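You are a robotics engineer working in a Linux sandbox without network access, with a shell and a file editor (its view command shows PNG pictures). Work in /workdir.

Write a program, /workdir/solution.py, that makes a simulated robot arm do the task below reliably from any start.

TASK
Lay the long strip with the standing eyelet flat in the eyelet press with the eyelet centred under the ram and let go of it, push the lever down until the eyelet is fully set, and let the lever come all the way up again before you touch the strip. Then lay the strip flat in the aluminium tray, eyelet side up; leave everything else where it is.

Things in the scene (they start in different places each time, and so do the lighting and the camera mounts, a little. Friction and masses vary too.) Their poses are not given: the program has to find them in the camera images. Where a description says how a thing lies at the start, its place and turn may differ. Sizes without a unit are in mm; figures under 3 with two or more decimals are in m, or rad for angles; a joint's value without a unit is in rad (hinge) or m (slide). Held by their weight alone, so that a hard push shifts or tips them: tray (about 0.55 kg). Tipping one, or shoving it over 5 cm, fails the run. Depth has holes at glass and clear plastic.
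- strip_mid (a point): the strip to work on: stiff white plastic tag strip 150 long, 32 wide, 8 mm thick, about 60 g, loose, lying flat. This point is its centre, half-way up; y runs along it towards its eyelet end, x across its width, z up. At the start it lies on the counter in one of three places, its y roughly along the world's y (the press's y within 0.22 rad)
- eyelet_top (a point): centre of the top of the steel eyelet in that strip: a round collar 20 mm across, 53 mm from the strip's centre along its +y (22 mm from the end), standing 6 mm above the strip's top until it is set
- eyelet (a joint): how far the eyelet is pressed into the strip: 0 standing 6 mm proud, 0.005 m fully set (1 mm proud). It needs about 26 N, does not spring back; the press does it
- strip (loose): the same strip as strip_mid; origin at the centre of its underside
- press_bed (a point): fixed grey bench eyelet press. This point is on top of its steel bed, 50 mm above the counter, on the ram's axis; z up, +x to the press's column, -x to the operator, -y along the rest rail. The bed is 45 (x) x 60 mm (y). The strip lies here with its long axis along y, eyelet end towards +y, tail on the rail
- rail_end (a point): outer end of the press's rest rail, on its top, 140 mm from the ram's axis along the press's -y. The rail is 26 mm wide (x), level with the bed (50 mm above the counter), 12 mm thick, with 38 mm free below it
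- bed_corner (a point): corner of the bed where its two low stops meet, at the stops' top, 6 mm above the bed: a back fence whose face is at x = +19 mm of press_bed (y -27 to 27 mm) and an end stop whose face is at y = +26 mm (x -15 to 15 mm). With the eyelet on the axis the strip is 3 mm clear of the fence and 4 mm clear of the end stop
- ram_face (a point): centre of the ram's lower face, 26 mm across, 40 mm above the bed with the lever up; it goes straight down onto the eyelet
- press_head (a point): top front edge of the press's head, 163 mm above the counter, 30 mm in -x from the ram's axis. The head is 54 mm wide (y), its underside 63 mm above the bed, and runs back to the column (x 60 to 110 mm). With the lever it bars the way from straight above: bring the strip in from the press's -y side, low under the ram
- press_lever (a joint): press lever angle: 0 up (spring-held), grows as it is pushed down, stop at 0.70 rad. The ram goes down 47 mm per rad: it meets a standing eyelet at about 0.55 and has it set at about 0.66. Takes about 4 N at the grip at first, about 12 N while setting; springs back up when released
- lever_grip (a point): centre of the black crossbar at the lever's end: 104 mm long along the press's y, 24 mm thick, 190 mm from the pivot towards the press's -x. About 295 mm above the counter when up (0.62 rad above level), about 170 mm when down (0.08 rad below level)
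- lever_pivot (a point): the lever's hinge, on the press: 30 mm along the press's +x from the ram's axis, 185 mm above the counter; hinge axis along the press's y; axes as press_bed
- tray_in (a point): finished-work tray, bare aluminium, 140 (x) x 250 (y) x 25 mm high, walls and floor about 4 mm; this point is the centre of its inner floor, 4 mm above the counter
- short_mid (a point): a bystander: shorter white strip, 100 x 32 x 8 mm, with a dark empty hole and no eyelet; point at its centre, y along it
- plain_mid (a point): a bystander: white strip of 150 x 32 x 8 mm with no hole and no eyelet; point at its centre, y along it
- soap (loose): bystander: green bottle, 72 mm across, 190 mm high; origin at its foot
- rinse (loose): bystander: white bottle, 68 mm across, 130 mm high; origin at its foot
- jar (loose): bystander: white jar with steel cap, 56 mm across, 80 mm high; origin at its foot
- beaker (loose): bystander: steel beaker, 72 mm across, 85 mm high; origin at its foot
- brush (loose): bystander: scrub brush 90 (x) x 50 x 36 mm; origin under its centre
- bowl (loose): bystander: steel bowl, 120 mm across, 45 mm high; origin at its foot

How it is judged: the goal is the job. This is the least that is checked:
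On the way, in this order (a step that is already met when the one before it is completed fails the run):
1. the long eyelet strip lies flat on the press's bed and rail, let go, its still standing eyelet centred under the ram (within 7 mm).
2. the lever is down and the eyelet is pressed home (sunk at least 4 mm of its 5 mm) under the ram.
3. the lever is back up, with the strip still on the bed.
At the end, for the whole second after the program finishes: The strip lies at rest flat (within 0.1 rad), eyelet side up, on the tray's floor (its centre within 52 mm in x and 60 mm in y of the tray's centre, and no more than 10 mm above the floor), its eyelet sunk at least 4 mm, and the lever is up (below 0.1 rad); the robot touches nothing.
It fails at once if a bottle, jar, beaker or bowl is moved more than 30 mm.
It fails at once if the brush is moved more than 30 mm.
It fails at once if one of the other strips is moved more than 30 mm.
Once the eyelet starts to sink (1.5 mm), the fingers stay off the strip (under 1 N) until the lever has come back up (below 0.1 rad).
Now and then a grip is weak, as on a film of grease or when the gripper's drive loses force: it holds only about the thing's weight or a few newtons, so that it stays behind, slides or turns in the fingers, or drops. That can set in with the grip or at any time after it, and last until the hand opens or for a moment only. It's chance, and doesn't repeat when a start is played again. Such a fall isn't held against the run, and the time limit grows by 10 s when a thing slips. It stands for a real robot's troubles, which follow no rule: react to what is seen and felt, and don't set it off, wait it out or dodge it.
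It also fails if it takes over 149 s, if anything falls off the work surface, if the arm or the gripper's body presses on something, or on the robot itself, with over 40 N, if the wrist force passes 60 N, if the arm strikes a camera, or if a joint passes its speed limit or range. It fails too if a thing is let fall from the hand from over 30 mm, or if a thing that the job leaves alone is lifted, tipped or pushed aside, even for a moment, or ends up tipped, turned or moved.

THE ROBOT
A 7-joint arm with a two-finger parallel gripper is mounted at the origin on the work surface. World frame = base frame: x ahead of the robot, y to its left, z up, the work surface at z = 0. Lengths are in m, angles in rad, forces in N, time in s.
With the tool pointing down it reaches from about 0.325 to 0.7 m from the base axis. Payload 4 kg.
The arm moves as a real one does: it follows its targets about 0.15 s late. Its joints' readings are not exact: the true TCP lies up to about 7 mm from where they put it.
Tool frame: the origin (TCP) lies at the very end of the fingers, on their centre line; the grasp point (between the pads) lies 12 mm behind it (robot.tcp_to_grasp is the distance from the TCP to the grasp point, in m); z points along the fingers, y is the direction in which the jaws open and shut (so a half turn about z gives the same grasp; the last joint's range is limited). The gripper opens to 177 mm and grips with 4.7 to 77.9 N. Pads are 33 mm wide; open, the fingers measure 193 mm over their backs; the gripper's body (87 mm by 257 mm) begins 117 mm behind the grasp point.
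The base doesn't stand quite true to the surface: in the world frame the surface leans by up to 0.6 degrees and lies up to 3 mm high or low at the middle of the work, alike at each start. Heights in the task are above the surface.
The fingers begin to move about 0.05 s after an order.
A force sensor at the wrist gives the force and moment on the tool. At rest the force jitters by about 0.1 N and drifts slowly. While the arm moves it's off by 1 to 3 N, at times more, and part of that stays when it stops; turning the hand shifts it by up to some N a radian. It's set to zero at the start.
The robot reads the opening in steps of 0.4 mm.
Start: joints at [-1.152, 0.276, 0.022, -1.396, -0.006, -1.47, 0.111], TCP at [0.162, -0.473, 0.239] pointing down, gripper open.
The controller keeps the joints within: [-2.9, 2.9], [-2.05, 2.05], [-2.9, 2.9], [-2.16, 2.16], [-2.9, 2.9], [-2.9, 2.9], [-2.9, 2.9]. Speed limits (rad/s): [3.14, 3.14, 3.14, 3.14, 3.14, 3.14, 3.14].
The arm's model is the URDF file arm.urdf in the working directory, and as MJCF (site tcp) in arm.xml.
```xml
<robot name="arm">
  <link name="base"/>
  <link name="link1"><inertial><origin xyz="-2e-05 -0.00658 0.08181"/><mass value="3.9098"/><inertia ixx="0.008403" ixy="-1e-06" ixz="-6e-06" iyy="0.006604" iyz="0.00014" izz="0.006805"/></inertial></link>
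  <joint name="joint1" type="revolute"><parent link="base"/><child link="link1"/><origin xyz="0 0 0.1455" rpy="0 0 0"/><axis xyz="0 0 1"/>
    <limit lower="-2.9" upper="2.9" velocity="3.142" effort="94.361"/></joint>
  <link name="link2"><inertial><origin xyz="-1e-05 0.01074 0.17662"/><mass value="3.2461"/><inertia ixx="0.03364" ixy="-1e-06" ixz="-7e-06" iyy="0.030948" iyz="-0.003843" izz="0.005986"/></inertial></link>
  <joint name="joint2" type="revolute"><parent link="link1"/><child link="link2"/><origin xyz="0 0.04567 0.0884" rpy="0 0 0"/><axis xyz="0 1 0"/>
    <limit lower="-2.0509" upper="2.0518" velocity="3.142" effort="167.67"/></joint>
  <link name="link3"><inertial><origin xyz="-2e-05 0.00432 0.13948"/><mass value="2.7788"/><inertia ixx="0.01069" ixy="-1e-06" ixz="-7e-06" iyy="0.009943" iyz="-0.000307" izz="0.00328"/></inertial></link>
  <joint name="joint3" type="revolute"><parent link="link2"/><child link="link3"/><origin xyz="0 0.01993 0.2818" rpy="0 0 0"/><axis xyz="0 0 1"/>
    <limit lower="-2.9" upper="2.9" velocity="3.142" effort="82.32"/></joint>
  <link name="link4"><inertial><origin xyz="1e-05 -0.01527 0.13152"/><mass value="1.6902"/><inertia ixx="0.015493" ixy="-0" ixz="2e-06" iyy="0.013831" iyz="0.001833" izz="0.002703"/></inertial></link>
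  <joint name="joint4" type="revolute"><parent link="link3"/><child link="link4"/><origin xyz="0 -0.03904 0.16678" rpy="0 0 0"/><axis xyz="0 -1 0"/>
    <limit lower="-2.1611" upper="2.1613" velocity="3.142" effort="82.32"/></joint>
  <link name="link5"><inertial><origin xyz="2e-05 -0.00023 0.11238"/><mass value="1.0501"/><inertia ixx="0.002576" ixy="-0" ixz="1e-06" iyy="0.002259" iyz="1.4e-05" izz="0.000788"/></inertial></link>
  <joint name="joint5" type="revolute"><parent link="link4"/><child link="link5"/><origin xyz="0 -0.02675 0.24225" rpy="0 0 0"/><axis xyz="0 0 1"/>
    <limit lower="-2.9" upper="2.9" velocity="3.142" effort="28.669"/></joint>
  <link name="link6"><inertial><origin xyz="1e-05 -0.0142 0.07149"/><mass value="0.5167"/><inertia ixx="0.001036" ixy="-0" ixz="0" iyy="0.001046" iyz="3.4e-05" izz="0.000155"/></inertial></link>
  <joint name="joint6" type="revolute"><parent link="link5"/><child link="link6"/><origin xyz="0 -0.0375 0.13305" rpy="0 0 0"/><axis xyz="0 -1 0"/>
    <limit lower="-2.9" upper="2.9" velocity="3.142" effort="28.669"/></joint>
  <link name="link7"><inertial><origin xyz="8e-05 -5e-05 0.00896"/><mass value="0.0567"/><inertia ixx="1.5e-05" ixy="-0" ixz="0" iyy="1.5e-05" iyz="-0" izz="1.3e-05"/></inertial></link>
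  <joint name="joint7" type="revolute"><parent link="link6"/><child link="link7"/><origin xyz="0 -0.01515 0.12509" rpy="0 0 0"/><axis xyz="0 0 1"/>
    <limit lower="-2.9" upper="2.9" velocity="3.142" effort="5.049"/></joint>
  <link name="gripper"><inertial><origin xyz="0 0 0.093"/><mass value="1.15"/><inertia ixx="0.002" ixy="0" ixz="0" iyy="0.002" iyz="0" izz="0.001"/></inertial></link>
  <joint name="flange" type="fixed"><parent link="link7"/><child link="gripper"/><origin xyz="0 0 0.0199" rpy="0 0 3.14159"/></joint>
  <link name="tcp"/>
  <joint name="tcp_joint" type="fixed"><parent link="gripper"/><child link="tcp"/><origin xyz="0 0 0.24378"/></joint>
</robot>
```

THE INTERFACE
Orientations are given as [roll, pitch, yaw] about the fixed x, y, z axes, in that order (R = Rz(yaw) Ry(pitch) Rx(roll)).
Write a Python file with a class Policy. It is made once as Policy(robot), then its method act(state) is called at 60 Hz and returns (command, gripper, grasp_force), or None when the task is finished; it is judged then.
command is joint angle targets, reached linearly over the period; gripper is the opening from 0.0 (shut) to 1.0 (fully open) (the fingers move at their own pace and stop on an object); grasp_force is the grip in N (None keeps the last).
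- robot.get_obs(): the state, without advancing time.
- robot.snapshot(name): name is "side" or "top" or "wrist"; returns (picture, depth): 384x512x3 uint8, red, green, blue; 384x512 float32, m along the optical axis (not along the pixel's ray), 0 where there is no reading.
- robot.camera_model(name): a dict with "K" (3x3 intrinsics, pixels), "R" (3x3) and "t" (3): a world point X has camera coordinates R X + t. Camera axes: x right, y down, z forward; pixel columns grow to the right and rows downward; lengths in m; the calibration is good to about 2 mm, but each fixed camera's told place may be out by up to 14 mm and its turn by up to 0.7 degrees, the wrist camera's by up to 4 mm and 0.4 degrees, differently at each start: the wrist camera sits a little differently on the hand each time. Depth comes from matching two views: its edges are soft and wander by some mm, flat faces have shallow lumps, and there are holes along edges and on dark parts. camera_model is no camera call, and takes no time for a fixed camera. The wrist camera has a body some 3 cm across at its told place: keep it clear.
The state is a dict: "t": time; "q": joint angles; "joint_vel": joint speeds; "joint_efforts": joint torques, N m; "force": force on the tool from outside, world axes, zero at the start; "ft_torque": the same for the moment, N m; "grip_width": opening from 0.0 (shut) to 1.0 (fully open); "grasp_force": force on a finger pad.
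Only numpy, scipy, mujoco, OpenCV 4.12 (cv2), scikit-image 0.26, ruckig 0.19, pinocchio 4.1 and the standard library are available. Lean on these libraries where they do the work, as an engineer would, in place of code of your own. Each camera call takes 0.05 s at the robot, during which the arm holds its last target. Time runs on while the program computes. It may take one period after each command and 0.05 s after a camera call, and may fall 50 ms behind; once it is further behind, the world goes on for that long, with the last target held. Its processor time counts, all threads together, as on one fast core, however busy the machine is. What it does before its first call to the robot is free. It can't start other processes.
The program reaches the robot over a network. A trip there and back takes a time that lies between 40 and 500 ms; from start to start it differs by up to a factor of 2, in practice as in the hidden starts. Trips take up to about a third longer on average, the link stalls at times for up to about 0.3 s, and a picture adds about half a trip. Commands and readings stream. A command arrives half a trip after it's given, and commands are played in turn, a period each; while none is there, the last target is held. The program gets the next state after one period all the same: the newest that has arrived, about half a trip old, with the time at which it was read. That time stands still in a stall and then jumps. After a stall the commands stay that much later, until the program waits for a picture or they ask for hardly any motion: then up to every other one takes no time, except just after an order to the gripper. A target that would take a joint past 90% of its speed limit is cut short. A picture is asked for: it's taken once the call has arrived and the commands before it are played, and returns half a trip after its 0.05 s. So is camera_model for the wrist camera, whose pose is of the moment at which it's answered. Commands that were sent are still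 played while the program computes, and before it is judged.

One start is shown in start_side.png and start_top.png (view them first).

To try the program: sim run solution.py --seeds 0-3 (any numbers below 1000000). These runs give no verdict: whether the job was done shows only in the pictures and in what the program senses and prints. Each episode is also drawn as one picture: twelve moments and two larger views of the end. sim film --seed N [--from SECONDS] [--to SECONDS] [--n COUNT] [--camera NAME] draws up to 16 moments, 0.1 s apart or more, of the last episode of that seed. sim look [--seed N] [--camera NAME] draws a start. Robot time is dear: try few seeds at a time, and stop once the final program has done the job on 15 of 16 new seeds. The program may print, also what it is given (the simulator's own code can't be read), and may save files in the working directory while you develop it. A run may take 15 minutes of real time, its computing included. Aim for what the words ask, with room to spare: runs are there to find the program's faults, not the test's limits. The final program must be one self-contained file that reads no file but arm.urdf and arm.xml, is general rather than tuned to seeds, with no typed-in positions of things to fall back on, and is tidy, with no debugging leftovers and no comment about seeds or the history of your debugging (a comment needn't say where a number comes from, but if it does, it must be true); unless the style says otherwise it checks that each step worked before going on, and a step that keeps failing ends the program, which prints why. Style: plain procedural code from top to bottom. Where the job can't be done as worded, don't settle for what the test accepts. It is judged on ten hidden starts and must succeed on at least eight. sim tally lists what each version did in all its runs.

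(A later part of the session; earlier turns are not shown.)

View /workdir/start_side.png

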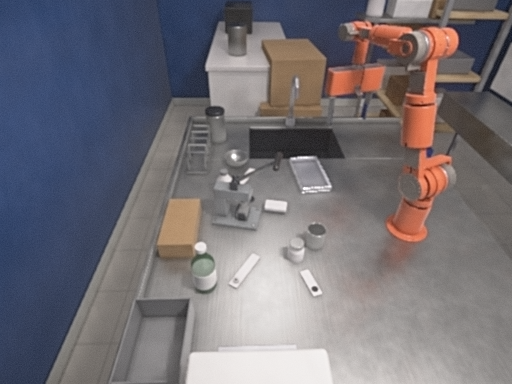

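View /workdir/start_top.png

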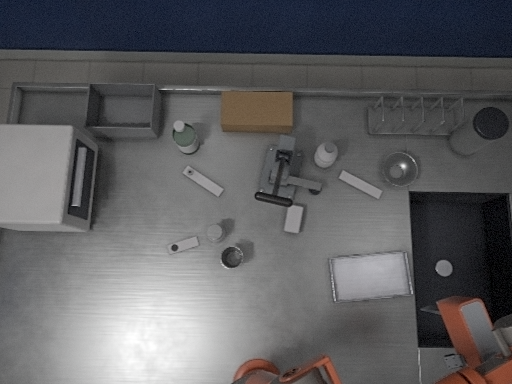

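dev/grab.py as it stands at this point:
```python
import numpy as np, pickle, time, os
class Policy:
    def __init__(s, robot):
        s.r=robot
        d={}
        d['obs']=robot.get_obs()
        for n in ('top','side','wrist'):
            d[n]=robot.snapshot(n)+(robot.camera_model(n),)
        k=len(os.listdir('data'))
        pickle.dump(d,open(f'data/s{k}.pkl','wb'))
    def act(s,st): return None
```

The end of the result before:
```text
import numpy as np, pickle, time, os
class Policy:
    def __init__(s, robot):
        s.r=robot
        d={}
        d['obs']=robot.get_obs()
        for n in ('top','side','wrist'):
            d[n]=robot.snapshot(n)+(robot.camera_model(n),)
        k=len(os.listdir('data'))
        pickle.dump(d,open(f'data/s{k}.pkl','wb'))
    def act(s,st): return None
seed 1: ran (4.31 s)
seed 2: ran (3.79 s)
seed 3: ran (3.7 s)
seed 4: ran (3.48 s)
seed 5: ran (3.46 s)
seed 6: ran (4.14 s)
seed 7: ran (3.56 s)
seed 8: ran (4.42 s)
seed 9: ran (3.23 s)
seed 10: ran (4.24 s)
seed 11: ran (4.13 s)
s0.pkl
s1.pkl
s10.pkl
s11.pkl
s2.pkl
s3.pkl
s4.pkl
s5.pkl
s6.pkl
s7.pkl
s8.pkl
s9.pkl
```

```bash
cd /workdir; cat > dev/ortho.py <<'E'
import numpy as np, cv2, pickle, sys
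def cloud(d,m):
    K,R,t=m['K'],m['R'],m['t']
    v,u=np.mgrid[:d.shape[0],:d.shape[1]]
    P=np.stack([(u-K[0,2])/K[0,0]*d,(v-K[1,2])/K[1,1]*d,d],-1)
    return (P-t)@R
def ortho(img,m,z,x0=0.2,x1=0.85,y0=-0.55,y1=0.55,res=0.0015):
    xs=np.arange(x1,x0,-res); ys=np.arange(y1,y0,-res)
    X,Y=np.meshgrid(xs,ys,indexing='ij')
    P=np.stack([X,Y,np.full_like(X,z)],-1)@m['R'].T+m['t']
    p=P@m['K'].T
    return cv2.remap(img,(p[...,0]/p[...,2]).astype('f4'),(p[...,1]/p[...,2]).astype('f4'),cv2.INTER_CUBIC)
if __name__=='__main__':
    ims=[]
    for k in range(12):
        d=pickle.load(open(f'data/s{k}.pkl','rb'))
        img,dep,m=d['top']
        o=ortho(img,m,0.005)
        for x in np.arange(0.3,0.85,0.1): cv2.line(o,(0,int((0.85-x)/0.0015)),(8,int((0.85-x)/0.0015)),(255,0,0)); cv2.putText(o,f'{x:.1f}',(8,int((0.85-x)/0.0015)),0,0.4,(255,0,0))
        for y in np.arange(-0.5,0.55,0.1): cv2.putText(o,f'|{y:.1f}',(int((0.55-y)/0.0015),12),0,0.4,(255,0,0))
        ims.append(o[...,::-1])
        print(k,-m['R'].T@m['t'],m['K'][0,0], -d['side'][2]['R'].T@d['side'][2]['t'],d['wrist'][2]['K'][0,0])
    for j in range(2):
        cv2.imwrite(f'm{j}.png',np.vstack([np.hstack(ims[6*j+2*i:6*j+2*i+2]) for i in range(3)]))
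    out=[]
    for k in (0,2):
      d=pickle.load(open(f'data/s{k}.pkl','rb'))
      row=[]
      for c in ('top','side'):
        img,dep,m=d[c]; z=cloud(dep,m)[...,2]
        a=cv2.applyColorMap(np.clip((z+0.02)/0.1*255,0,255).astype('u1'),cv2.COLORMAP_TURBO); a[dep==0]=0
        row.append(cv2.resize(a,None,fx=1.5,fy=1.5,interpolation=0))
      out.append(np.hstack(row))
    cv2.imwrite('m.png',np.vstack(out))
E
python dev/ortho.py
```

View /workdir/m0.png

View /workdir/m1.png

View /workdir/m.png

```text
0 [ 0.32733317 -0.01940193  1.31861217] 399.326708175206 [0.62144264 0.88882538 0.89257882] 414.8035832580937
1 [0.31670348 0.00425657 1.29415289] 399.326708175206 [0.6381314  0.88542365 0.88930306] 414.8035832580937
2 [ 0.32157518 -0.02821237  1.30436773] 399.326708175206 [0.62538087 0.90127667 0.89886581] 414.8035832580937
3 [ 0.34967056 -0.03118192  1.33548567] 399.326708175206 [0.6386676  0.90699656 0.88905377] 414.8035832580937
4 [ 0.33511243 -0.02604945  1.31441647] 399.326708175206 [0.6142926  0.89414879 0.88771054] 414.8035832580937
5 [ 0.32481458 -0.01925545  1.3244812 ] 399.326708175206 [0.62376464 0.88422902 0.91208698] 414.8035832580937
6 [ 0.31298044 -0.01240103  1.29695751] 399.326708175206 [0.61966116 0.92004416 0.88539167] 414.8035832580937
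7 [ 0.29959583 -0.0207511   1.30480326] 399.326708175206 [0.61211898 0.88735293 0.89133925] 414.8035832580937
8 [ 0.32081141 -0.00859896  1.33521788] 399.326708175206 [0.64404033 0.90212616 0.89293061] 414.8035832580937
9 [ 0.34074174 -0.01965464  1.31495052] 399.326708175206 [0.61217456 0.91232388 0.88820012] 414.8035832580937
10 [ 0.31789934 -0.03079436  1.31665073] 399.326708175206 [0.63148879 0.91897566 0.89073266] 414.8035832580937
11 [ 0.3279923  -0.01786599  1.33164178] 399.326708175206 [0.6410861  0.87417721 0.90563809] 414.8035832580937
```

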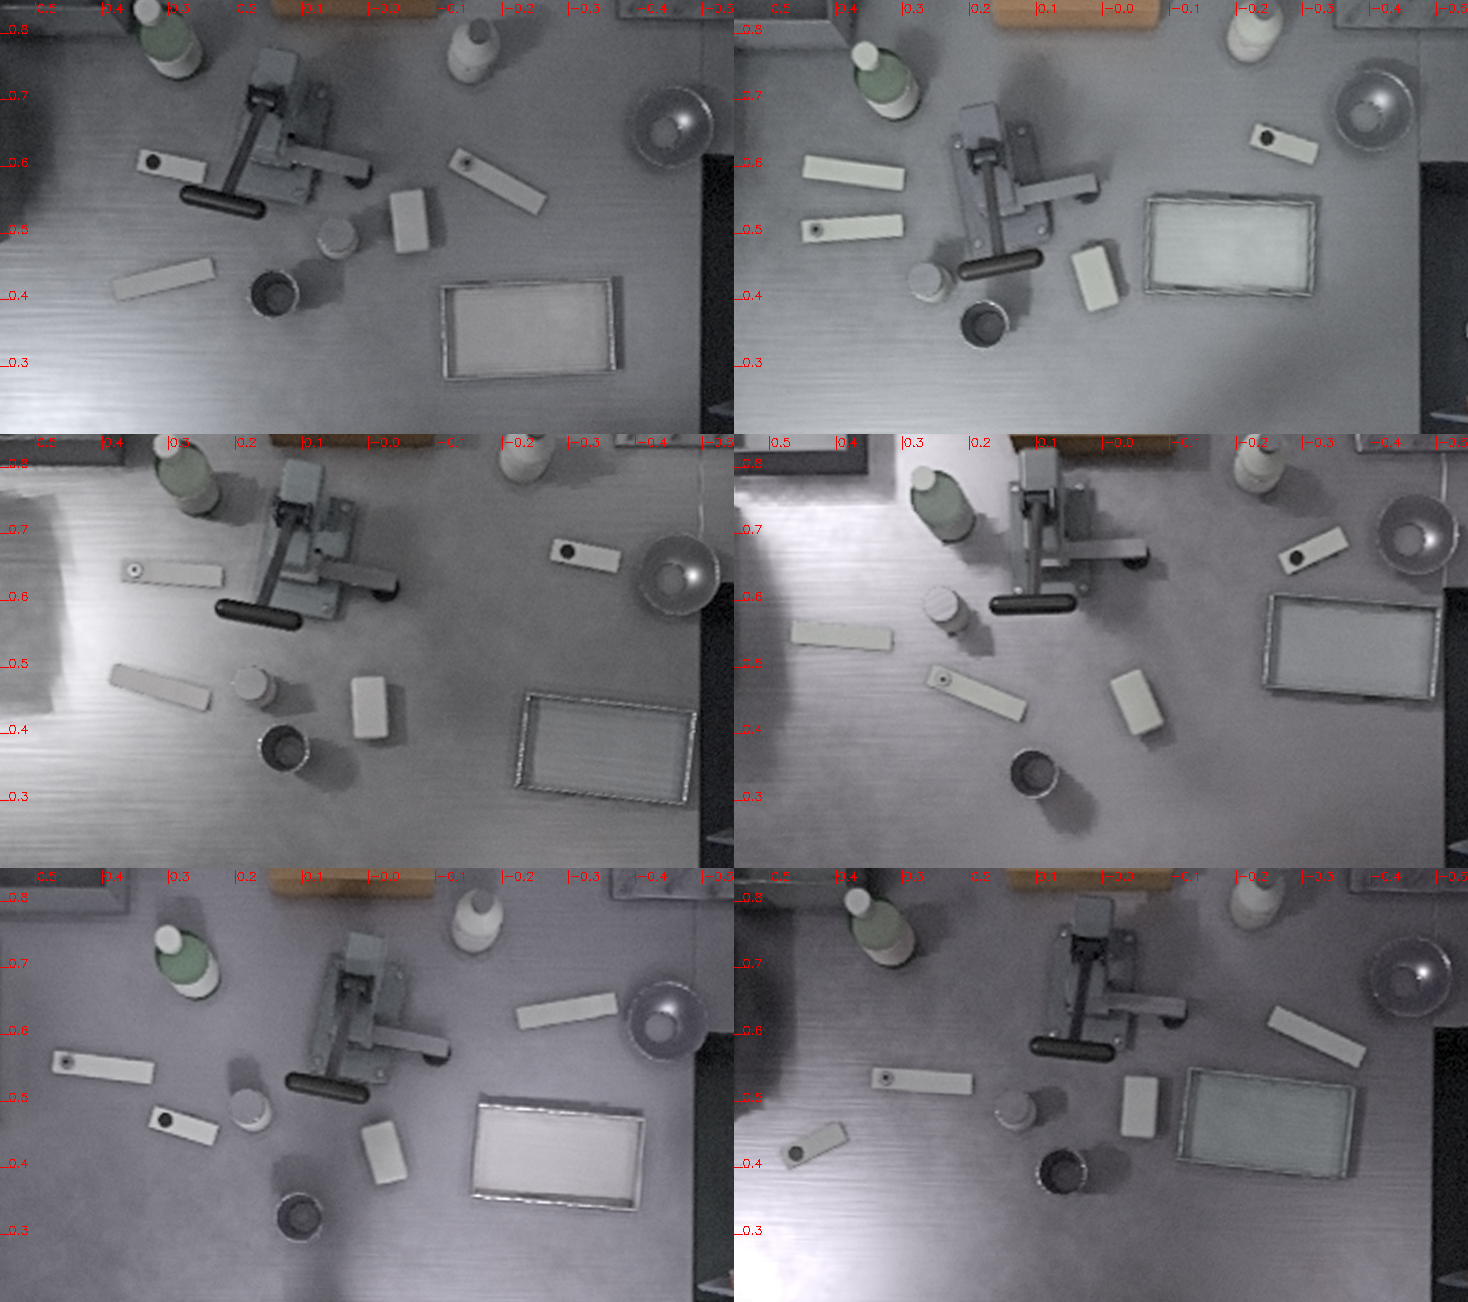

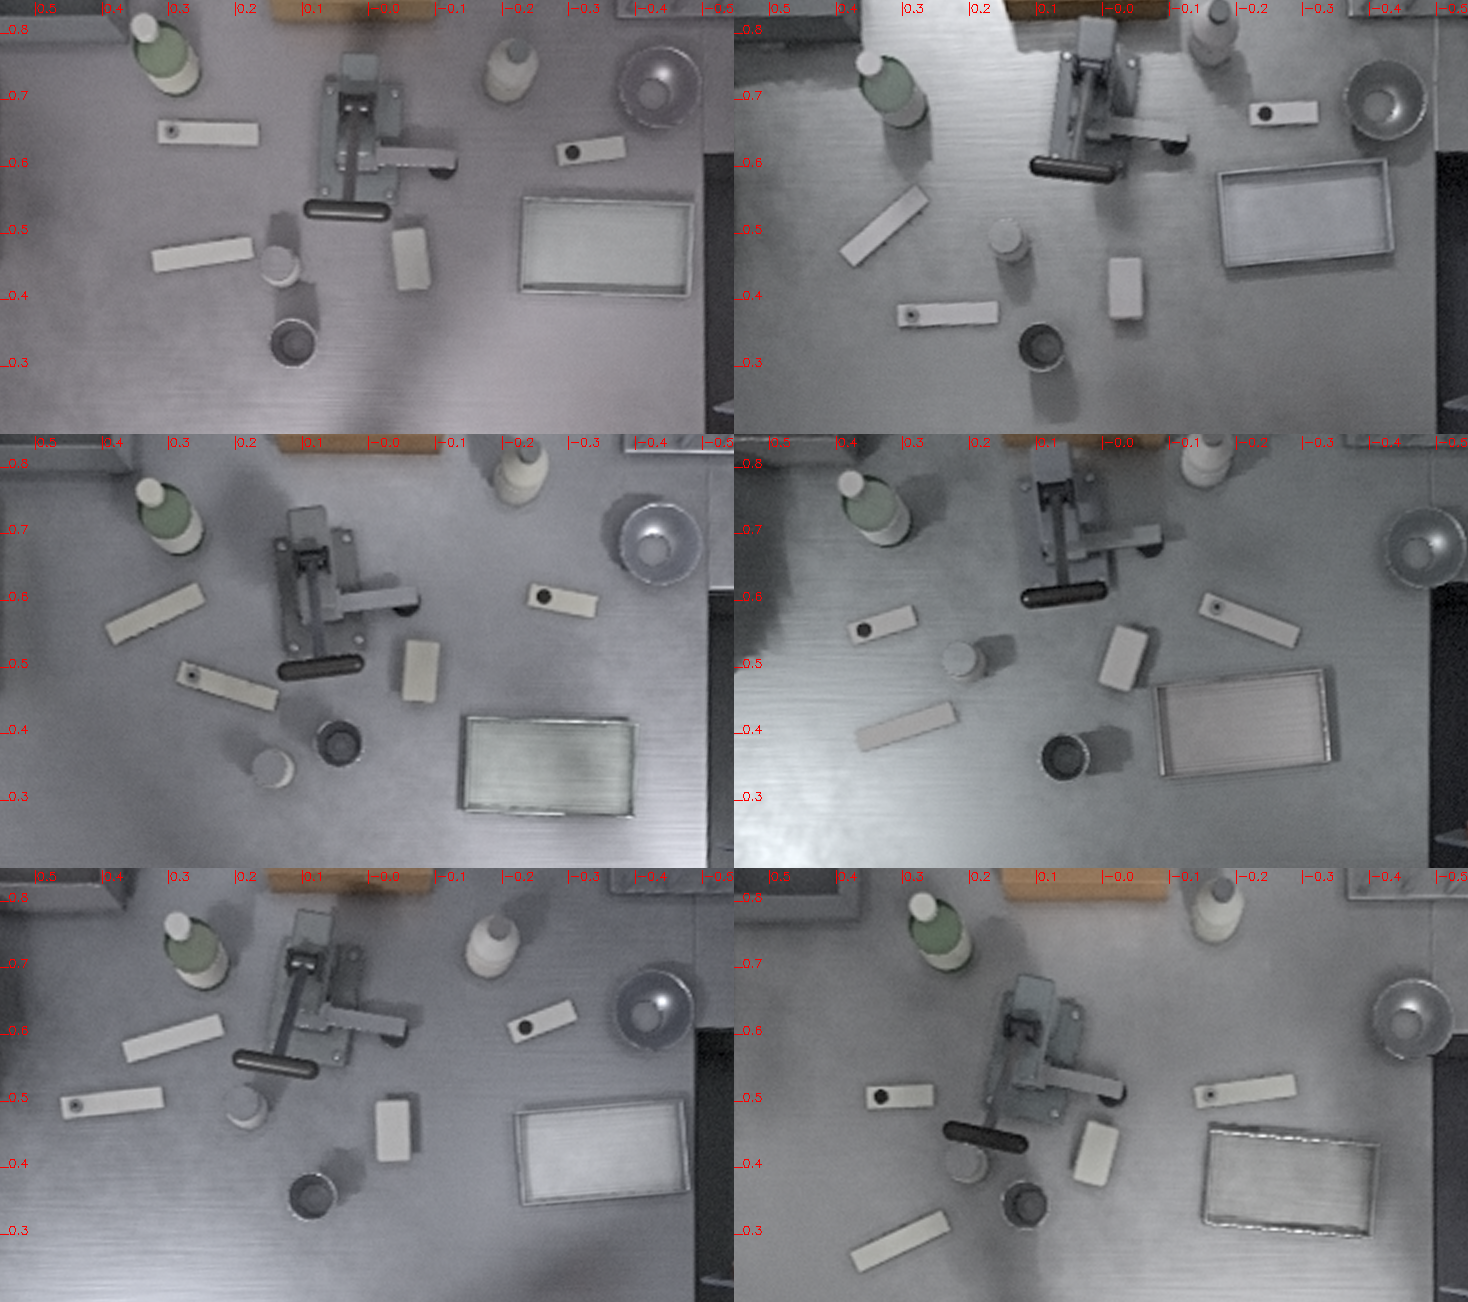

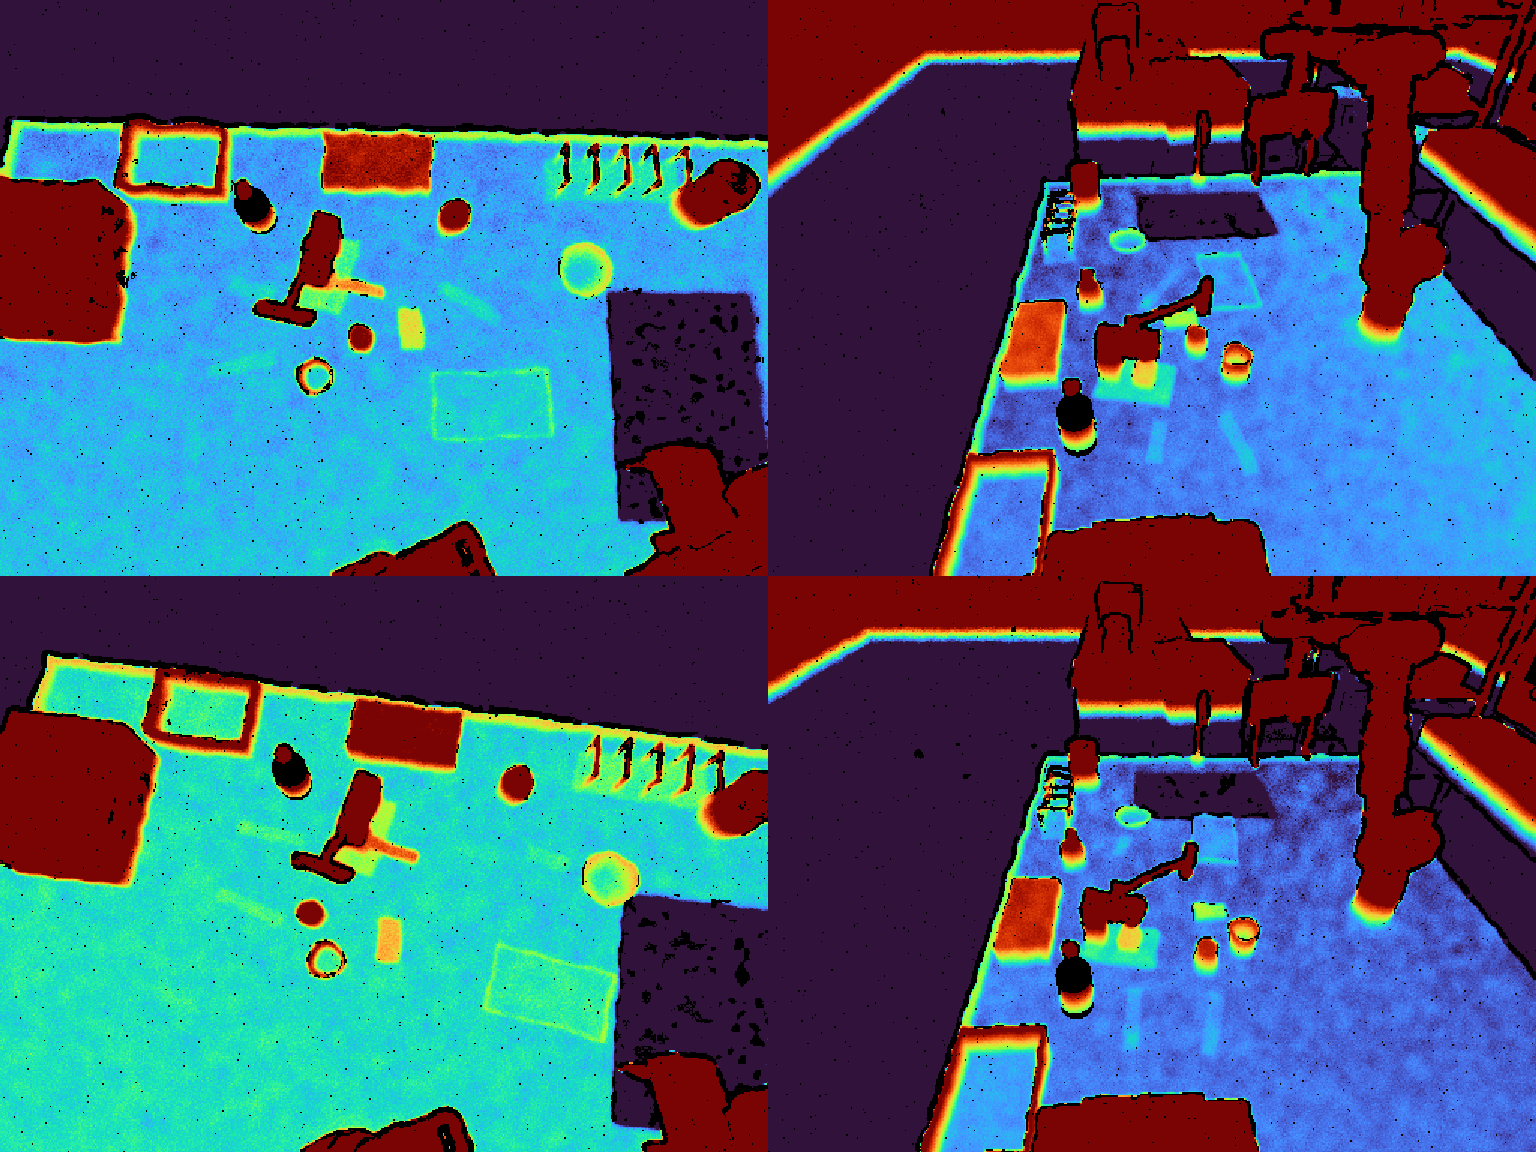

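```bash
cd /workdir; cat > dev/he.py <<'E'
import numpy as np, pickle, mujoco, cv2,sys
sys.path.insert(0,'dev')
from ortho import cloud
np.set_printoptions(precision=4,suppress=True)
M=mujoco.MjModel.from_xml_path('arm.xml');D=mujoco.MjData(M)
for k in range(12):
    d=pickle.load(open(f'data/s{k}.pkl','rb'))
    D.qpos[:]=d['obs']['q'];mujoco.mj_kinematics(M,D)
    p=D.site_xpos[0];R=D.site_xmat[0].reshape(3,3)
    img,dep,m=d['wrist']
    c=-m['R'].T@m['t']
    P=cloud(dep,m); ok=(dep>0)&(abs(P[...,2])<0.015)
    A=np.c_[P[ok][:,:2]-p[:2],np.ones(ok.sum())]; co=np.linalg.lstsq(A,P[ok][:,2],rcond=None)[0]
    print(k,d['obs']['q'],R.T@(c-p),R.T@m['R'][2],R.T@m['R'][0],co,np.std(A@co-P[ok][:,2]))
print(R,p)
T=(P-p)@R
a=cv2.applyColorMap(np.clip((T[...,2]+0.15)/0.17*255,0,255).astype('u1'),cv2.COLORMAP_TURBO);a[dep==0]=0
cv2.imwrite('m.png',np.vstack([np.hstack([img[...,::-1],a]),cv2.resize(d['side'][0][:192,256:,::-1],(1024,768),interpolation=cv2.INTER_CUBIC)]))
for v,u in [(220,80),(260,85),(270,20),(320,25),(350,256),(380,256),(300,3)]: print(v,u,T[v,u],dep[v,u])
E
python dev/he.py
```

View /workdir/m.png

```text
0 [-1.1538  0.2797  0.026  -1.4    -0.004  -1.4678  0.1121] [ 0.0719  0.0005 -0.2234] [-0.2111  0.      0.9775] [-0.0003  1.     -0.0001] [-0.0038  0.004   0.0063] 0.0018755988313863526
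1 [-1.1538  0.2797  0.026  -1.4    -0.004  -1.4678  0.1121] [ 0.0719  0.0005 -0.2234] [-0.2111  0.      0.9775] [-0.0003  1.     -0.0001] [-0.0086  0.0016  0.0069] 0.0017280147118501883
2 [-1.1538  0.2797  0.026  -1.4    -0.004  -1.4678  0.1121] [ 0.0719  0.0005 -0.2234] [-0.2111  0.      0.9775] [-0.0003  1.     -0.0001] [-0.0053 -0.0028  0.005 ] 0.0022101796721388702
3 [-1.1538  0.2797  0.026  -1.4    -0.004  -1.4678  0.1121] [ 0.0719  0.0005 -0.2234] [-0.2111  0.      0.9775] [-0.0003  1.     -0.0001] [-0.0071  0.0032  0.007 ] 0.0017223252125597901
4 [-1.1538  0.2797  0.026  -1.4    -0.004  -1.4678  0.1121] [ 0.0719  0.0005 -0.2234] [-0.2111  0.      0.9775] [-0.0003  1.     -0.0001] [-0.0066  0.0023  0.0012] 0.001918948618642663
5 [-1.1538  0.2797  0.026  -1.4001 -0.004  -1.4678  0.1121] [ 0.0719  0.0005 -0.2234] [-0.2111  0.      0.9775] [-0.0003  1.     -0.0001] [-0.0092  0.0005  0.0053] 0.0017515184700184392
6 [-1.1538  0.2797  0.026  -1.4    -0.004  -1.4678  0.1121] [ 0.0719  0.0005 -0.2234] [-0.2111  0.      0.9775] [-0.0003  1.     -0.0001] [-0.0063  0.002   0.0069] 0.0017947466413561263
7 [-1.1538  0.2797  0.026  -1.4001 -0.004  -1.4678  0.1121] [ 0.0719  0.0005 -0.2234] [-0.2111  0.      0.9775] [-0.0003  1.     -0.0001] [-0.0121  0.0038  0.0059] 0.001665448409379897
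8 [-1.1538  0.2797  0.026  -1.4    -0.004  -1.4678  0.1121] [ 0.0719  0.0005 -0.2234] [-0.2111  0.      0.9775] [-0.0003  1.     -0.0001] [-0.0109  0.0016  0.006 ] 0.002033190096588238
9 [-1.1538  0.2797  0.0261 -1.4    -0.004  -1.4678  0.1121] [ 0.0719  0.0005 -0.2234] [-0.2111  0.      0.9775] [-0.0003  1.     -0.0001] [-0.0088 -0.0041  0.0068] 0.0018232418342404265
10 [-1.1538  0.2797  0.026  -1.4    -0.004  -1.4678  0.1121] [ 0.0719  0.0005 -0.2234] [-0.2111  0.      0.9775] [-0.0003  1.     -0.0001] [-0.0021  0.0003  0.0042] 0.001960832245009364
11 [-1.1538  0.2797  0.026  -1.4001 -0.004  -1.4678  0.1121] [ 0.0719  0.0005 -0.2234] [-0.2111  0.      0.9775] [-0.0003  1.     -0.0001] [-0.0121 -0.0009  0.0038] 0.0019624357638767342
[[ 0.3245 -0.9459  0.0004]
 [-0.9459 -0.3244  0.0067]
 [-0.0062 -0.0025 -1.    ]] [ 0.1631 -0.4718  0.2349]
220 80 [ 0.0133 -0.0892 -0.0196] 0.21152021
260 85 [-0.0068 -0.0868 -0.0237] 0.21182343
270 20 [ 0.0085 -0.0908 -0.0729] 0.16047323
320 25 [-0.0115 -0.0901 -0.075 ] 0.16266596
350 256 [ 0.0237  0.0005 -0.1494] 0.0824778
380 256 [ 0.0236  0.0005 -0.1583] 0.07383089
300 3 [ 0.0024 -0.0905 -0.0856] 0.14930613
```

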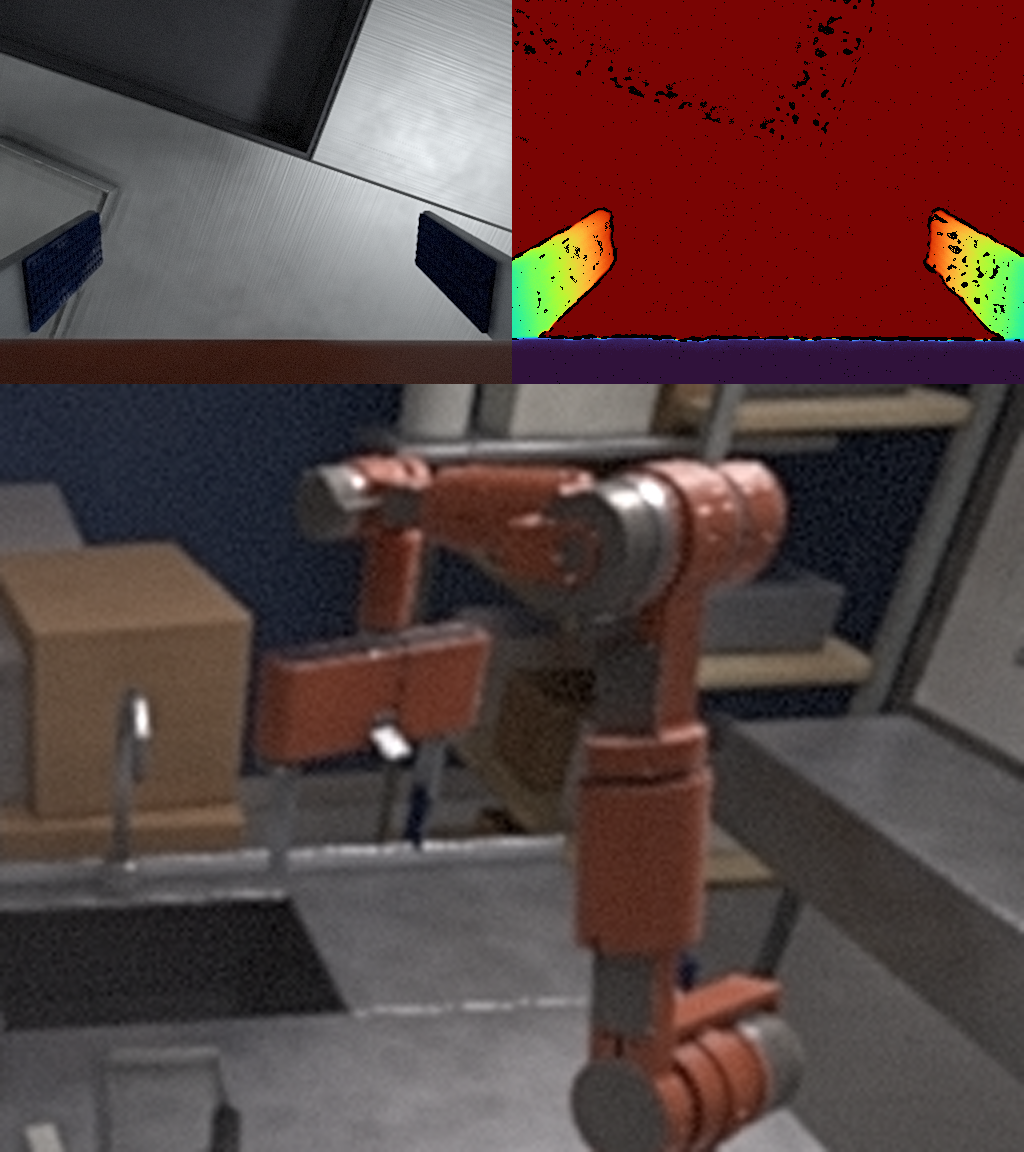

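```bash
cd /workdir; cat > dev/coarse.py <<'E'
import numpy as np, cv2, pickle, sys, time
from scipy import ndimage
sys.path.insert(0,'dev')
from ortho import cloud
CELL=0.004; X0,Y0=0.15,-0.62; NX,NY=180,310
def plane(P):
    Q=P[(abs(P[:,2])<0.03)&(P[:,0]>X0)&(P[:,0]<0.8)&(abs(P[:,1])<0.55)][::7]
    A=np.c_[Q[:,:2],np.ones(len(Q))]; keep=np.ones(len(Q),bool)
    for tol in (0.01,0.006,0.004,0.004):
        c=np.linalg.lstsq(A[keep],Q[keep,2],rcond=None)[0]; keep=abs(A@c-Q[:,2])<tol
    return c
def hmap(P,c):
    h=P[:,2]-P[:,:2]@c[:2]-c[2]
    i=np.round((P[:,0]-X0)/CELL).astype(int); j=np.round((P[:,1]-Y0)/CELL).astype(int)
    ok=(i>=0)&(i<NX)&(j>=0)&(j<NY)
    H=np.full((NX,NY),-1.0,'f4'); np.maximum.at(H,(i[ok],j[ok]),h[ok])
    return H
if __name__=='__main__':
  ims=[]
  for k in (0,2,5,6,8,11):
    d=pickle.load(open(f'data/s{k}.pkl','rb')); img,dep,m=d['top']
    P=cloud(dep,m)[dep>0]; c=plane(P); H=hmap(P,c); print(c)
    a=cv2.applyColorMap(np.clip(np.sqrt(np.clip(H+0.004,0,1)/0.32)*255,0,255).astype('u1'),cv2.COLORMAP_TURBO);a[H==-1]=0
    ims.append(cv2.resize(a[::-1,::-1],None,fx=2.4,fy=2.4,interpolation=0))
  cv2.imwrite('m.png',np.vstack([np.hstack(ims[2*i:2*i+2]) for i in range(3)]))
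E
python dev/coarse.py
```

View /workdir/m.png

```text
[-0.00857407 -0.00158827  0.00798336]
[-0.00291046  0.00161053  0.01322807]
[-0.00406509 -0.0019523  -0.00585692]
[-0.00041276 -0.00953296  0.00664109]
[-0.00390075 -0.00445112  0.01087118]
[-0.01126577 -0.00276376 -0.00243459]
```

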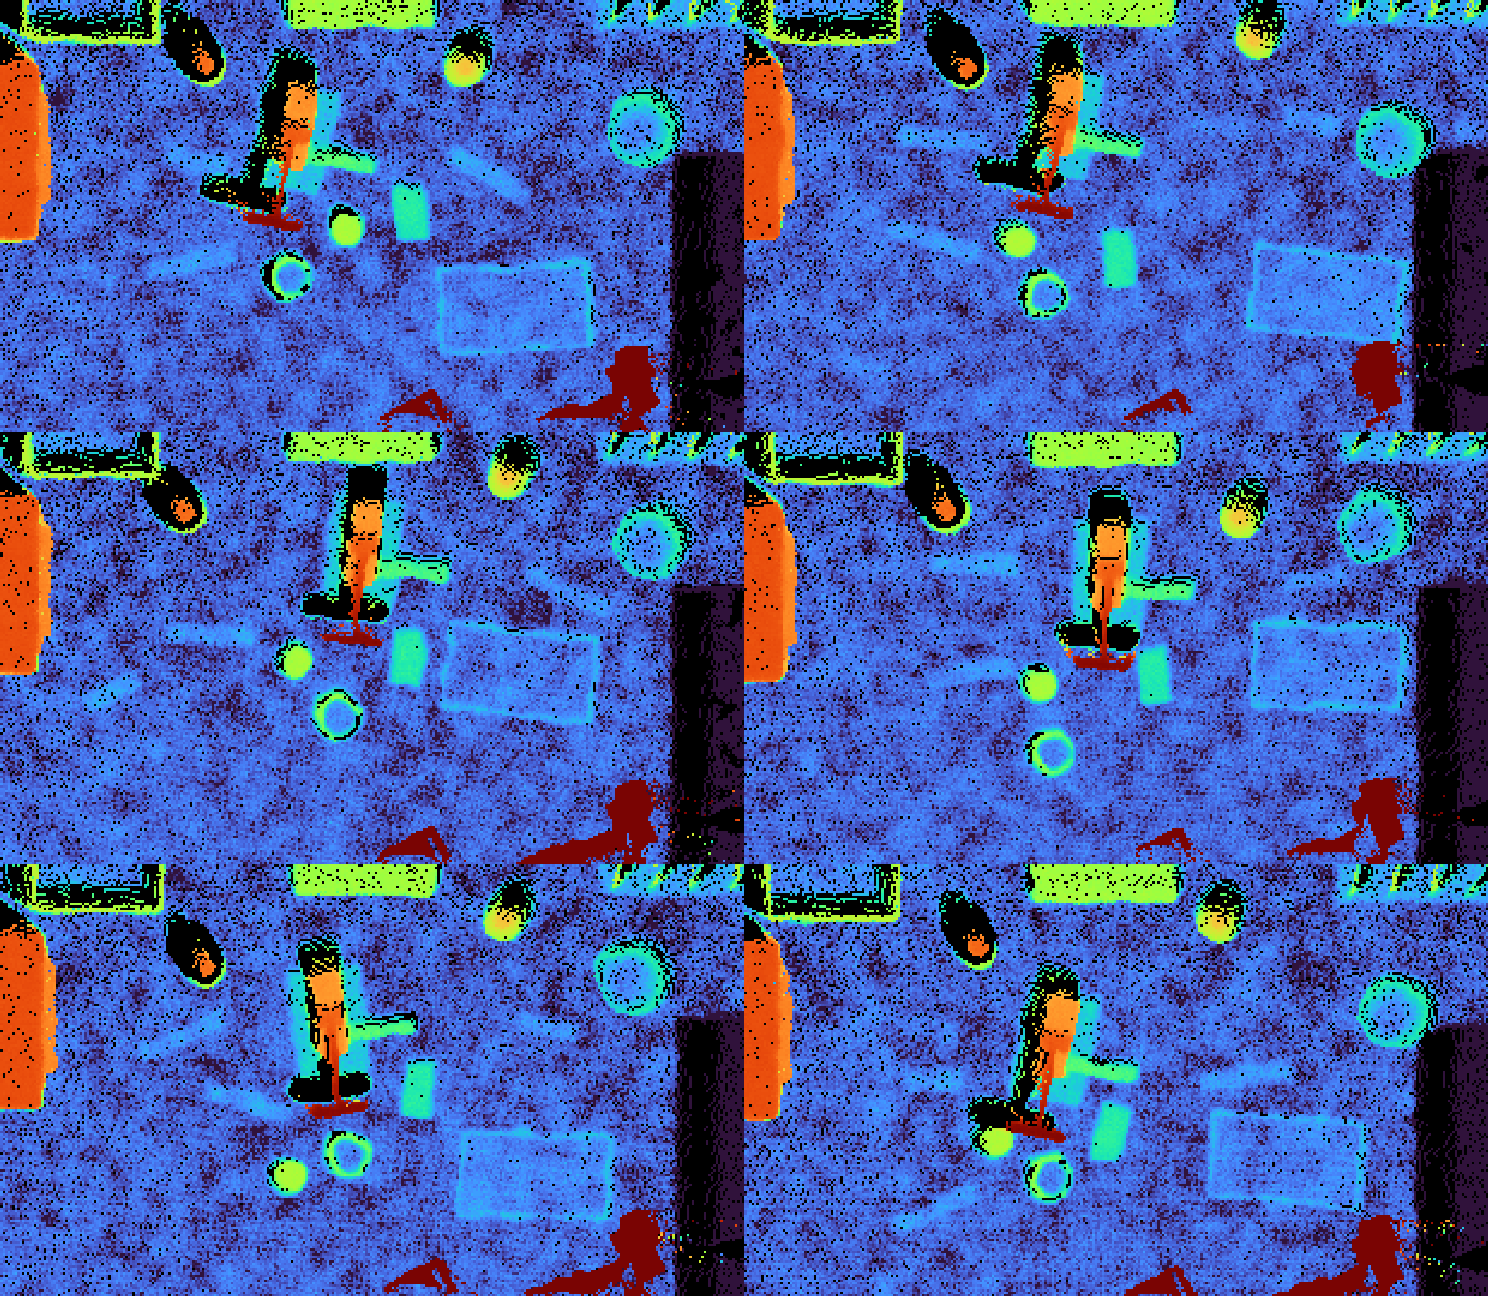

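```bash
cd /workdir; cat > dev/base.py <<'E'
from types import SimpleNamespace

import cv2
import mujoco
import numpy as np
from scipy import ndimage
from scipy.spatial.transform import Rotation

DT = 1 / 60
MAX_OPENING = 0.177
CELL = 0.004
GRID_MIN = np.array([0.10, -0.66])
GRID_SHAPE = (200, 330)


class Failure(Exception):
    pass


def pose(x=0.0, y=0.0, z=0.0, yaw=0.0):
    T = np.eye(4)
    T[:3, :3] = Rotation.from_euler("z", yaw).as_matrix()
    T[:3, 3] = x, y, z
    return T

def turn(axis, angle):
    T = np.eye(4)
    T[:3, :3] = Rotation.from_euler(axis, angle).as_matrix()
    return T

def apply(T, points):
    return np.asarray(points) @ T[:3, :3].T + T[:3, 3]

def heading(T):
    return np.arctan2(T[1, 0], T[0, 0])

inv=np.linalg.inv
DOWN = turn("x", np.pi)

def forward(arm, q):
    arm.data.qpos[:] = q
    mujoco.mj_kinematics(arm.model, arm.data)
    T = np.eye(4)
    T[:3, :3] = arm.data.site_xmat[0].reshape(3, 3)
    T[:3, 3] = arm.data.site_xpos[0]
    return T

def inverse(arm, T, q):
    q = q.copy()
    J = np.zeros((6, 7))
    free = [0, 1, 3, 4, 5, 6]
    for _ in range(40):
        now = forward(arm, q)
        error = np.r_[T[:3, 3] - now[:3, 3], cv2.Rodrigues(T[:3, :3] @ now[:3, :3].T)[0].ravel()]
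        if np.abs(error).max() < 2e-5:
            return q if np.all(np.abs(q) < arm.model.jnt_range[:, 1] - 0.02) else None
        mujoco.mj_comPos(arm.model, arm.data)
        mujoco.mj_jacSite(arm.model, arm.data, J[:3], J[3:], 0)
        A = J[:, free]
        step = A.T @ np.linalg.solve(A @ A.T + 1e-6 * np.eye(6), error)
        q[free] += step * min(1.0, 0.4 / np.abs(step).max())
    return None

def solve(arm, T):
    bearing = np.arctan2(T[1, 3], T[0, 3])
    roll = (bearing - heading(T) + np.pi) % (2 * np.pi) - np.pi
    return inverse(arm, T, np.array([bearing, 0.4, arm.q[2], -1.3, 0.0, -1.4, roll]))

def tick(arm):
    arm.state = yield arm.q.copy(), arm.opening / MAX_OPENING, arm.squeeze
    if arm.log is not None: arm.log.append((arm.q.copy(), arm.state))

def wait(arm, seconds):
    for _ in range(round(seconds / DT)):
        yield from tick(arm)

def ease(n):
    s = np.arange(1, n + 1) / n
    return s ** 3 * (10 - 15 * s + 6 * s * s)

def settle(arm):
    yield from wait(arm, 0.1)
    for _ in range(120):
        if np.abs(arm.state["q"] - arm.q).max() < 0.01 and np.abs(arm.state["joint_vel"]).max() < 0.015:
            return
        yield from tick(arm)

def swing(arm, T):
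    start, goal = arm.q, solve(arm, T)
    if goal is None: raise Failure('reach')
    seconds = max(0.8, 0.4+np.abs(goal - start).max() / 1.2)
    for s in ease(round(seconds / DT)):
        arm.q = start + s * (goal - start)
        yield from tick(arm)

def line(arm, T, speed=0.2):
    A = forward(arm, arm.q)
    rot = cv2.Rodrigues(T[:3, :3] @ A[:3, :3].T)[0]
    seconds = 0.3 + max(np.linalg.norm(T[:3, 3] - A[:3, 3]) / speed, np.linalg.norm(rot) / 1.0)
    for s in ease(round(seconds / DT)):
        B = np.eye(4)
        B[:3, :3] = cv2.Rodrigues(s * rot)[0] @ A[:3, :3]
        B[:3, 3] = A[:3, 3] + s * (T[:3, 3] - A[:3, 3])
        q = inverse(arm, B, arm.q)
        if q is None: raise Failure('reach')
        arm.q = q
        yield from tick(arm)

def camera_pose(model):
    T = np.eye(4)
    T[:3, :3], T[:3, 3] = model["R"].T, -model["R"].T @ model["t"]
    return T

def make_view(picture, depth, K, T):
    v, u = np.indices(depth.shape)
    rays = np.stack([(u - K[0, 2]) / K[0, 0], (v - K[1, 2]) / K[1, 1], np.ones(depth.shape)], -1)
    points = apply(T, (rays * depth[..., None])[depth > 0])
    grey = np.log(picture.mean(axis=2, dtype=np.float32) + 10)
    return SimpleNamespace(grey=grey, depth=depth, K=K, T=T, points=points)

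def counter_plane(points):
    near = points[::11]
    near = near[(np.abs(near[:, 2]) < 0.03) & (near[:, 0] > 0.1) & (near[:, 0] < 0.8) & (np.abs(near[:, 1]) < 0.55)]
    A = np.c_[near[:, :2], np.ones(len(near))]
    plane = np.array([0, 0, np.median(near[:, 2])])
    for tolerance in (0.01, 0.006, 0.004, 0.003):
        keep = np.abs(A @ plane - near[:, 2]) < tolerance
        plane = np.linalg.lstsq(A[keep], near[keep, 2], rcond=None)[0]
    return plane

def height_map(points, plane):
    cells = np.round((points[:, :2] - GRID_MIN) / CELL).astype(int)
    inside = np.all((cells >= 0) & (cells < GRID_SHAPE), axis=1)
    heights = np.full(GRID_SHAPE, np.nan, np.float32)
    np.fmax.at(heights, tuple(cells[inside].T), (points[:, 2] - points[:, :2] @ plane[:2] - plane[2])[inside].astype(np.float32))
    return heights

def fill(H):
    ok=np.isfinite(H)
    near=cv2.blur(np.where(ok,H,0),(3,3))/np.maximum(cv2.blur(ok.astype('f4'),(3,3)),1e-3)
    return np.where(ok,H,near).astype('f4')

def box_kernel(box, yaw, radius):
    x0, x1, y0, y1 = box
    gx, gy = np.mgrid[-radius:radius + 1, -radius:radius + 1] * CELL
    x, y = np.cos(yaw) * gx + np.sin(yaw) * gy, np.cos(yaw) * gy - np.sin(yaw) * gx
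    k = np.clip(np.minimum(x - x0, x1 - x) / CELL + 0.5, 0, 1) * np.clip(np.minimum(y - y0, y1 - y) / CELL + 0.5, 0, 1)
    return (k / k.sum()).astype(np.float32)

def find_press(H):
    parts=[((0.27,0.32),(-0.137,-0.113,-0.052,0.052)),((0.14,0.23),(-0.03,0.11,-0.027,0.027)),((0.035,0.06),(-0.013,0.013,-0.14,-0.04))]
    yaws=np.arange(-0.6,0.61,0.03)
    S=np.array([sum(cv2.filter2D(((H>lo)&(H<hi)).astype('f4'),-1,box_kernel(b,a,40),borderType=0) for (lo,hi),b in parts) for a in yaws])
    k,i,j=np.unravel_index(S.argmax(),S.shape)
    return np.r_[GRID_MIN+CELL*np.array([i,j]),yaws[k]],S.max()

def find_tray(H):
    low=np.clip(H,0,0.014)*(H<0.03)
    def rim(a,d): return sum(box_kernel(b,a,44) for b in [(-.07-d-.003,-.07-d+.003,-.115,.115),(.07+d-.003,.07+d+.003,-.115,.115),(-.06,.06,-.125-d-.003,-.125-d+.003),(-.06,.06,.125+d-.003,.125+d+.003)])/4
    yaws=np.arange(-0.6,0.61,0.03)
    S=np.array([cv2.filter2D(low,-1,rim(a,-.002)-(rim(a,.012)+rim(a,-.016))/2,borderType=0) for a in yaws])
    k,i,j=np.unravel_index(S.argmax(),S.shape)
    return np.r_[GRID_MIN+CELL*np.array([i,j]),yaws[k]],S.max()

def find_strips(H,n=5):
    low=np.clip(H,-0.004,0.012)
    yaws=np.arange(-np.pi/2,np.pi/2,0.1)
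    S=[]
    for a in yaws:
        f=lambda b,I=low: cv2.filter2D(I,-1,box_kernel(b,a,26),borderType=0)
        S.append(f((-.014,.014,-.072,.072))-np.maximum(f((-.036,-.02,-.075,.075)),f((.02,.036,-.075,.075)))-0.02*f((-.016,.016,-.075,.075),((H>0.02)|(H<-0.02)).astype('f4')))
    S=np.array(S); out=[]
    for _ in range(n):
        k,i,j=np.unravel_index(S.argmax(),S.shape)
        out.append((np.r_[GRID_MIN+CELL*np.array([i,j]),yaws[k]],S.max()))
        S[:,max(i-10,0):i+11,max(j-15,0):j+16]=-1
    return out
E
cat > dev/t1.py <<'E'
import sys,pickle,time; sys.path.insert(0,'dev')
from base import *
np.set_printoptions(precision=3,suppress=True)
for k in range(12):
    d=pickle.load(open(f'data/s{k}.pkl','rb')); img,dep,m=d['top']; t=time.process_time()
    v=make_view(img,dep,m['K'],camera_pose(m)); H=fill(height_map(v.points,counter_plane(v.points)))
    print(k,find_press(H),find_tray(H))
    for p,s in find_strips(H): print('    ',p,round(s*1000,1),end='')
    print('  t',time.process_time()-t)
E
python dev/t1.py
```

```text
0 (array([ 0.624,  0.136, -0.24 ]), np.float32(2.5757332)) (array([ 0.356, -0.24 ,  0.06 ]), np.float32(0.007586997))
     [ 0.576 -0.196 -0.571] 7.9     [0.432 0.304 0.229] 5.6     [ 0.54  -0.26  -0.571] 4.4     [ 0.62  -0.14  -0.671] 3.9     [0.416 0.368 0.229] 3.5  t 1.2988210629999999
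1 (array([0.544, 0.148, 0.18 ]), np.float32(2.600802)) (array([ 0.48 , -0.192, -0.03 ]), np.float32(0.007652958))
     [ 0.592  0.368 -0.171] 8.3     [0.512 0.368 0.129] 6.8     [ 0.604  0.432 -0.171] 5.0     [ 0.588  0.304 -0.071] 4.4     [0.512 0.304 0.029] 4.2  t 1.296264019
2 (array([ 0.644,  0.096, -0.18 ]), np.float32(2.5409942)) (array([ 0.38 , -0.352, -0.12 ]), np.float32(0.0077681625))
     [ 0.636  0.296 -0.071] 6.8     [ 0.468  0.3   -0.271] 6.3     [ 0.648  0.36  -0.171] 4.5     [ 0.488  0.364 -0.371] 4.3     [ 0.668 -0.324  0.029] 3.6  t 1.2316138850000002
3 (array([0.664, 0.076, 0.03 ]), np.float32(2.4663372)) (array([ 0.528, -0.372, -0.09 ]), np.float32(0.008659546))
     [ 0.46   0.184 -0.371] 7.1     [ 0.544  0.38  -0.071] 5.8     [ 0.668 -0.312  0.329] 5.6     [ 0.44   0.12  -0.271] 4.5     [ 0.504 -0.488 -1.571] 3.9  t 1.3414985450000003
4 (array([ 0.604,  0.016, -0.21 ]), np.float32(2.534431)) (array([ 0.416, -0.288, -0.09 ]), np.float32(0.007067283))
     [ 0.64  -0.3    0.229] 6.4     [ 0.552  0.392 -0.071] 6.1     [ 0.544  0.328 -0.171] 4.3     [ 0.62  -0.236  0.329] 3.9     [0.548 0.456 0.129] 3.6  t 1.2982527499999996
5 (array([ 0.648,  0.016, -0.12 ]), np.float32(2.507313)) (array([ 0.468, -0.248, -0.12 ]), np.float32(0.008018232))
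     [ 0.532  0.264 -0.071] 7.3     [ 0.604 -0.328 -0.471] 6.6     [0.428 0.448 0.429] 5.6     [ 0.54   0.328 -0.171] 4.8     [0.456 0.384 0.429] 3.9  t 1.3069106799999997
6 (array([ 0.608,  0.012, -0.03 ]), np.float32(2.5270233)) (array([ 0.48 , -0.356, -0.03 ]), np.float32(0.008306166))
     [ 0.648  0.228 -0.071] 7.2     [0.468 0.244 0.129] 6.2     [0.648 0.292 0.029] 4.7     [ 0.54  -0.396  0.029] 4.7     [ 0.64   0.164 -0.171] 4.4  t 1.260238407000001
7 (array([ 0.652,  0.012, -0.12 ]), np.float32(2.5426013)) (array([ 0.528, -0.304,  0.09 ]), np.float32(0.008732994))
     [0.512 0.32  0.729] 6.6     [0.376 0.224 0.029] 5.7     [ 0.676 -0.272  0.129] 5.0     [ 0.588 -0.3    0.029] 4.2     [ 0.376  0.288 -0.071] 4.2  t 1.2494128829999998
8 (array([0.584, 0.068, 0.12 ]), np.float32(2.4757125)) (array([ 0.348, -0.272, -0.03 ]), np.float32(0.007027411))
     [ 0.476  0.216 -0.371] 7.7     [0.584 0.312 0.429] 5.5     [ 0.6   -0.276 -0.271] 4.2     [ 0.444  0.152 -0.571] 3.8     [ 0.492  0.28  -0.171] 3.7  t 1.2580457630000002
9 (array([0.676, 0.052, 0.09 ]), np.float32(2.499883)) (array([ 0.416, -0.208,  0.09 ]), np.float32(0.0067463275))
     [0.416 0.28  0.329] 7.4     [ 0.568 -0.22  -0.371] 7.1     [0.436 0.216 0.229] 4.8     [ 0.476 -0.164  0.029] 4.3     [0.572 0.308 0.329] 4.2  t 1.2345096029999993
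10 (array([ 0.628,  0.084, -0.18 ]), np.float32(2.4390192)) (array([ 0.424, -0.352,  0.09 ]), np.float32(0.007997701))
     [0.596 0.284 0.329] 6.6     [0.5   0.38  0.129] 5.8     [ 0.632 -0.284  0.329] 5.6     [0.508 0.316 0.229] 4.1     [ 0.616 -0.22   0.129] 3.7  t 1.2411115069999994
11 (array([ 0.548,  0.108, -0.24 ]), np.float32(2.6010537)) (array([ 0.376, -0.284, -0.09 ]), np.float32(0.007662332))
     [ 0.512 -0.216  0.129] 7.3     [0.292 0.3   0.429] 5.8     [0.508 0.288 0.129] 5.4     [ 0.528 -0.28   0.229] 4.1     [0.268 0.364 0.229] 4.0  t 1.2096951950000001
```

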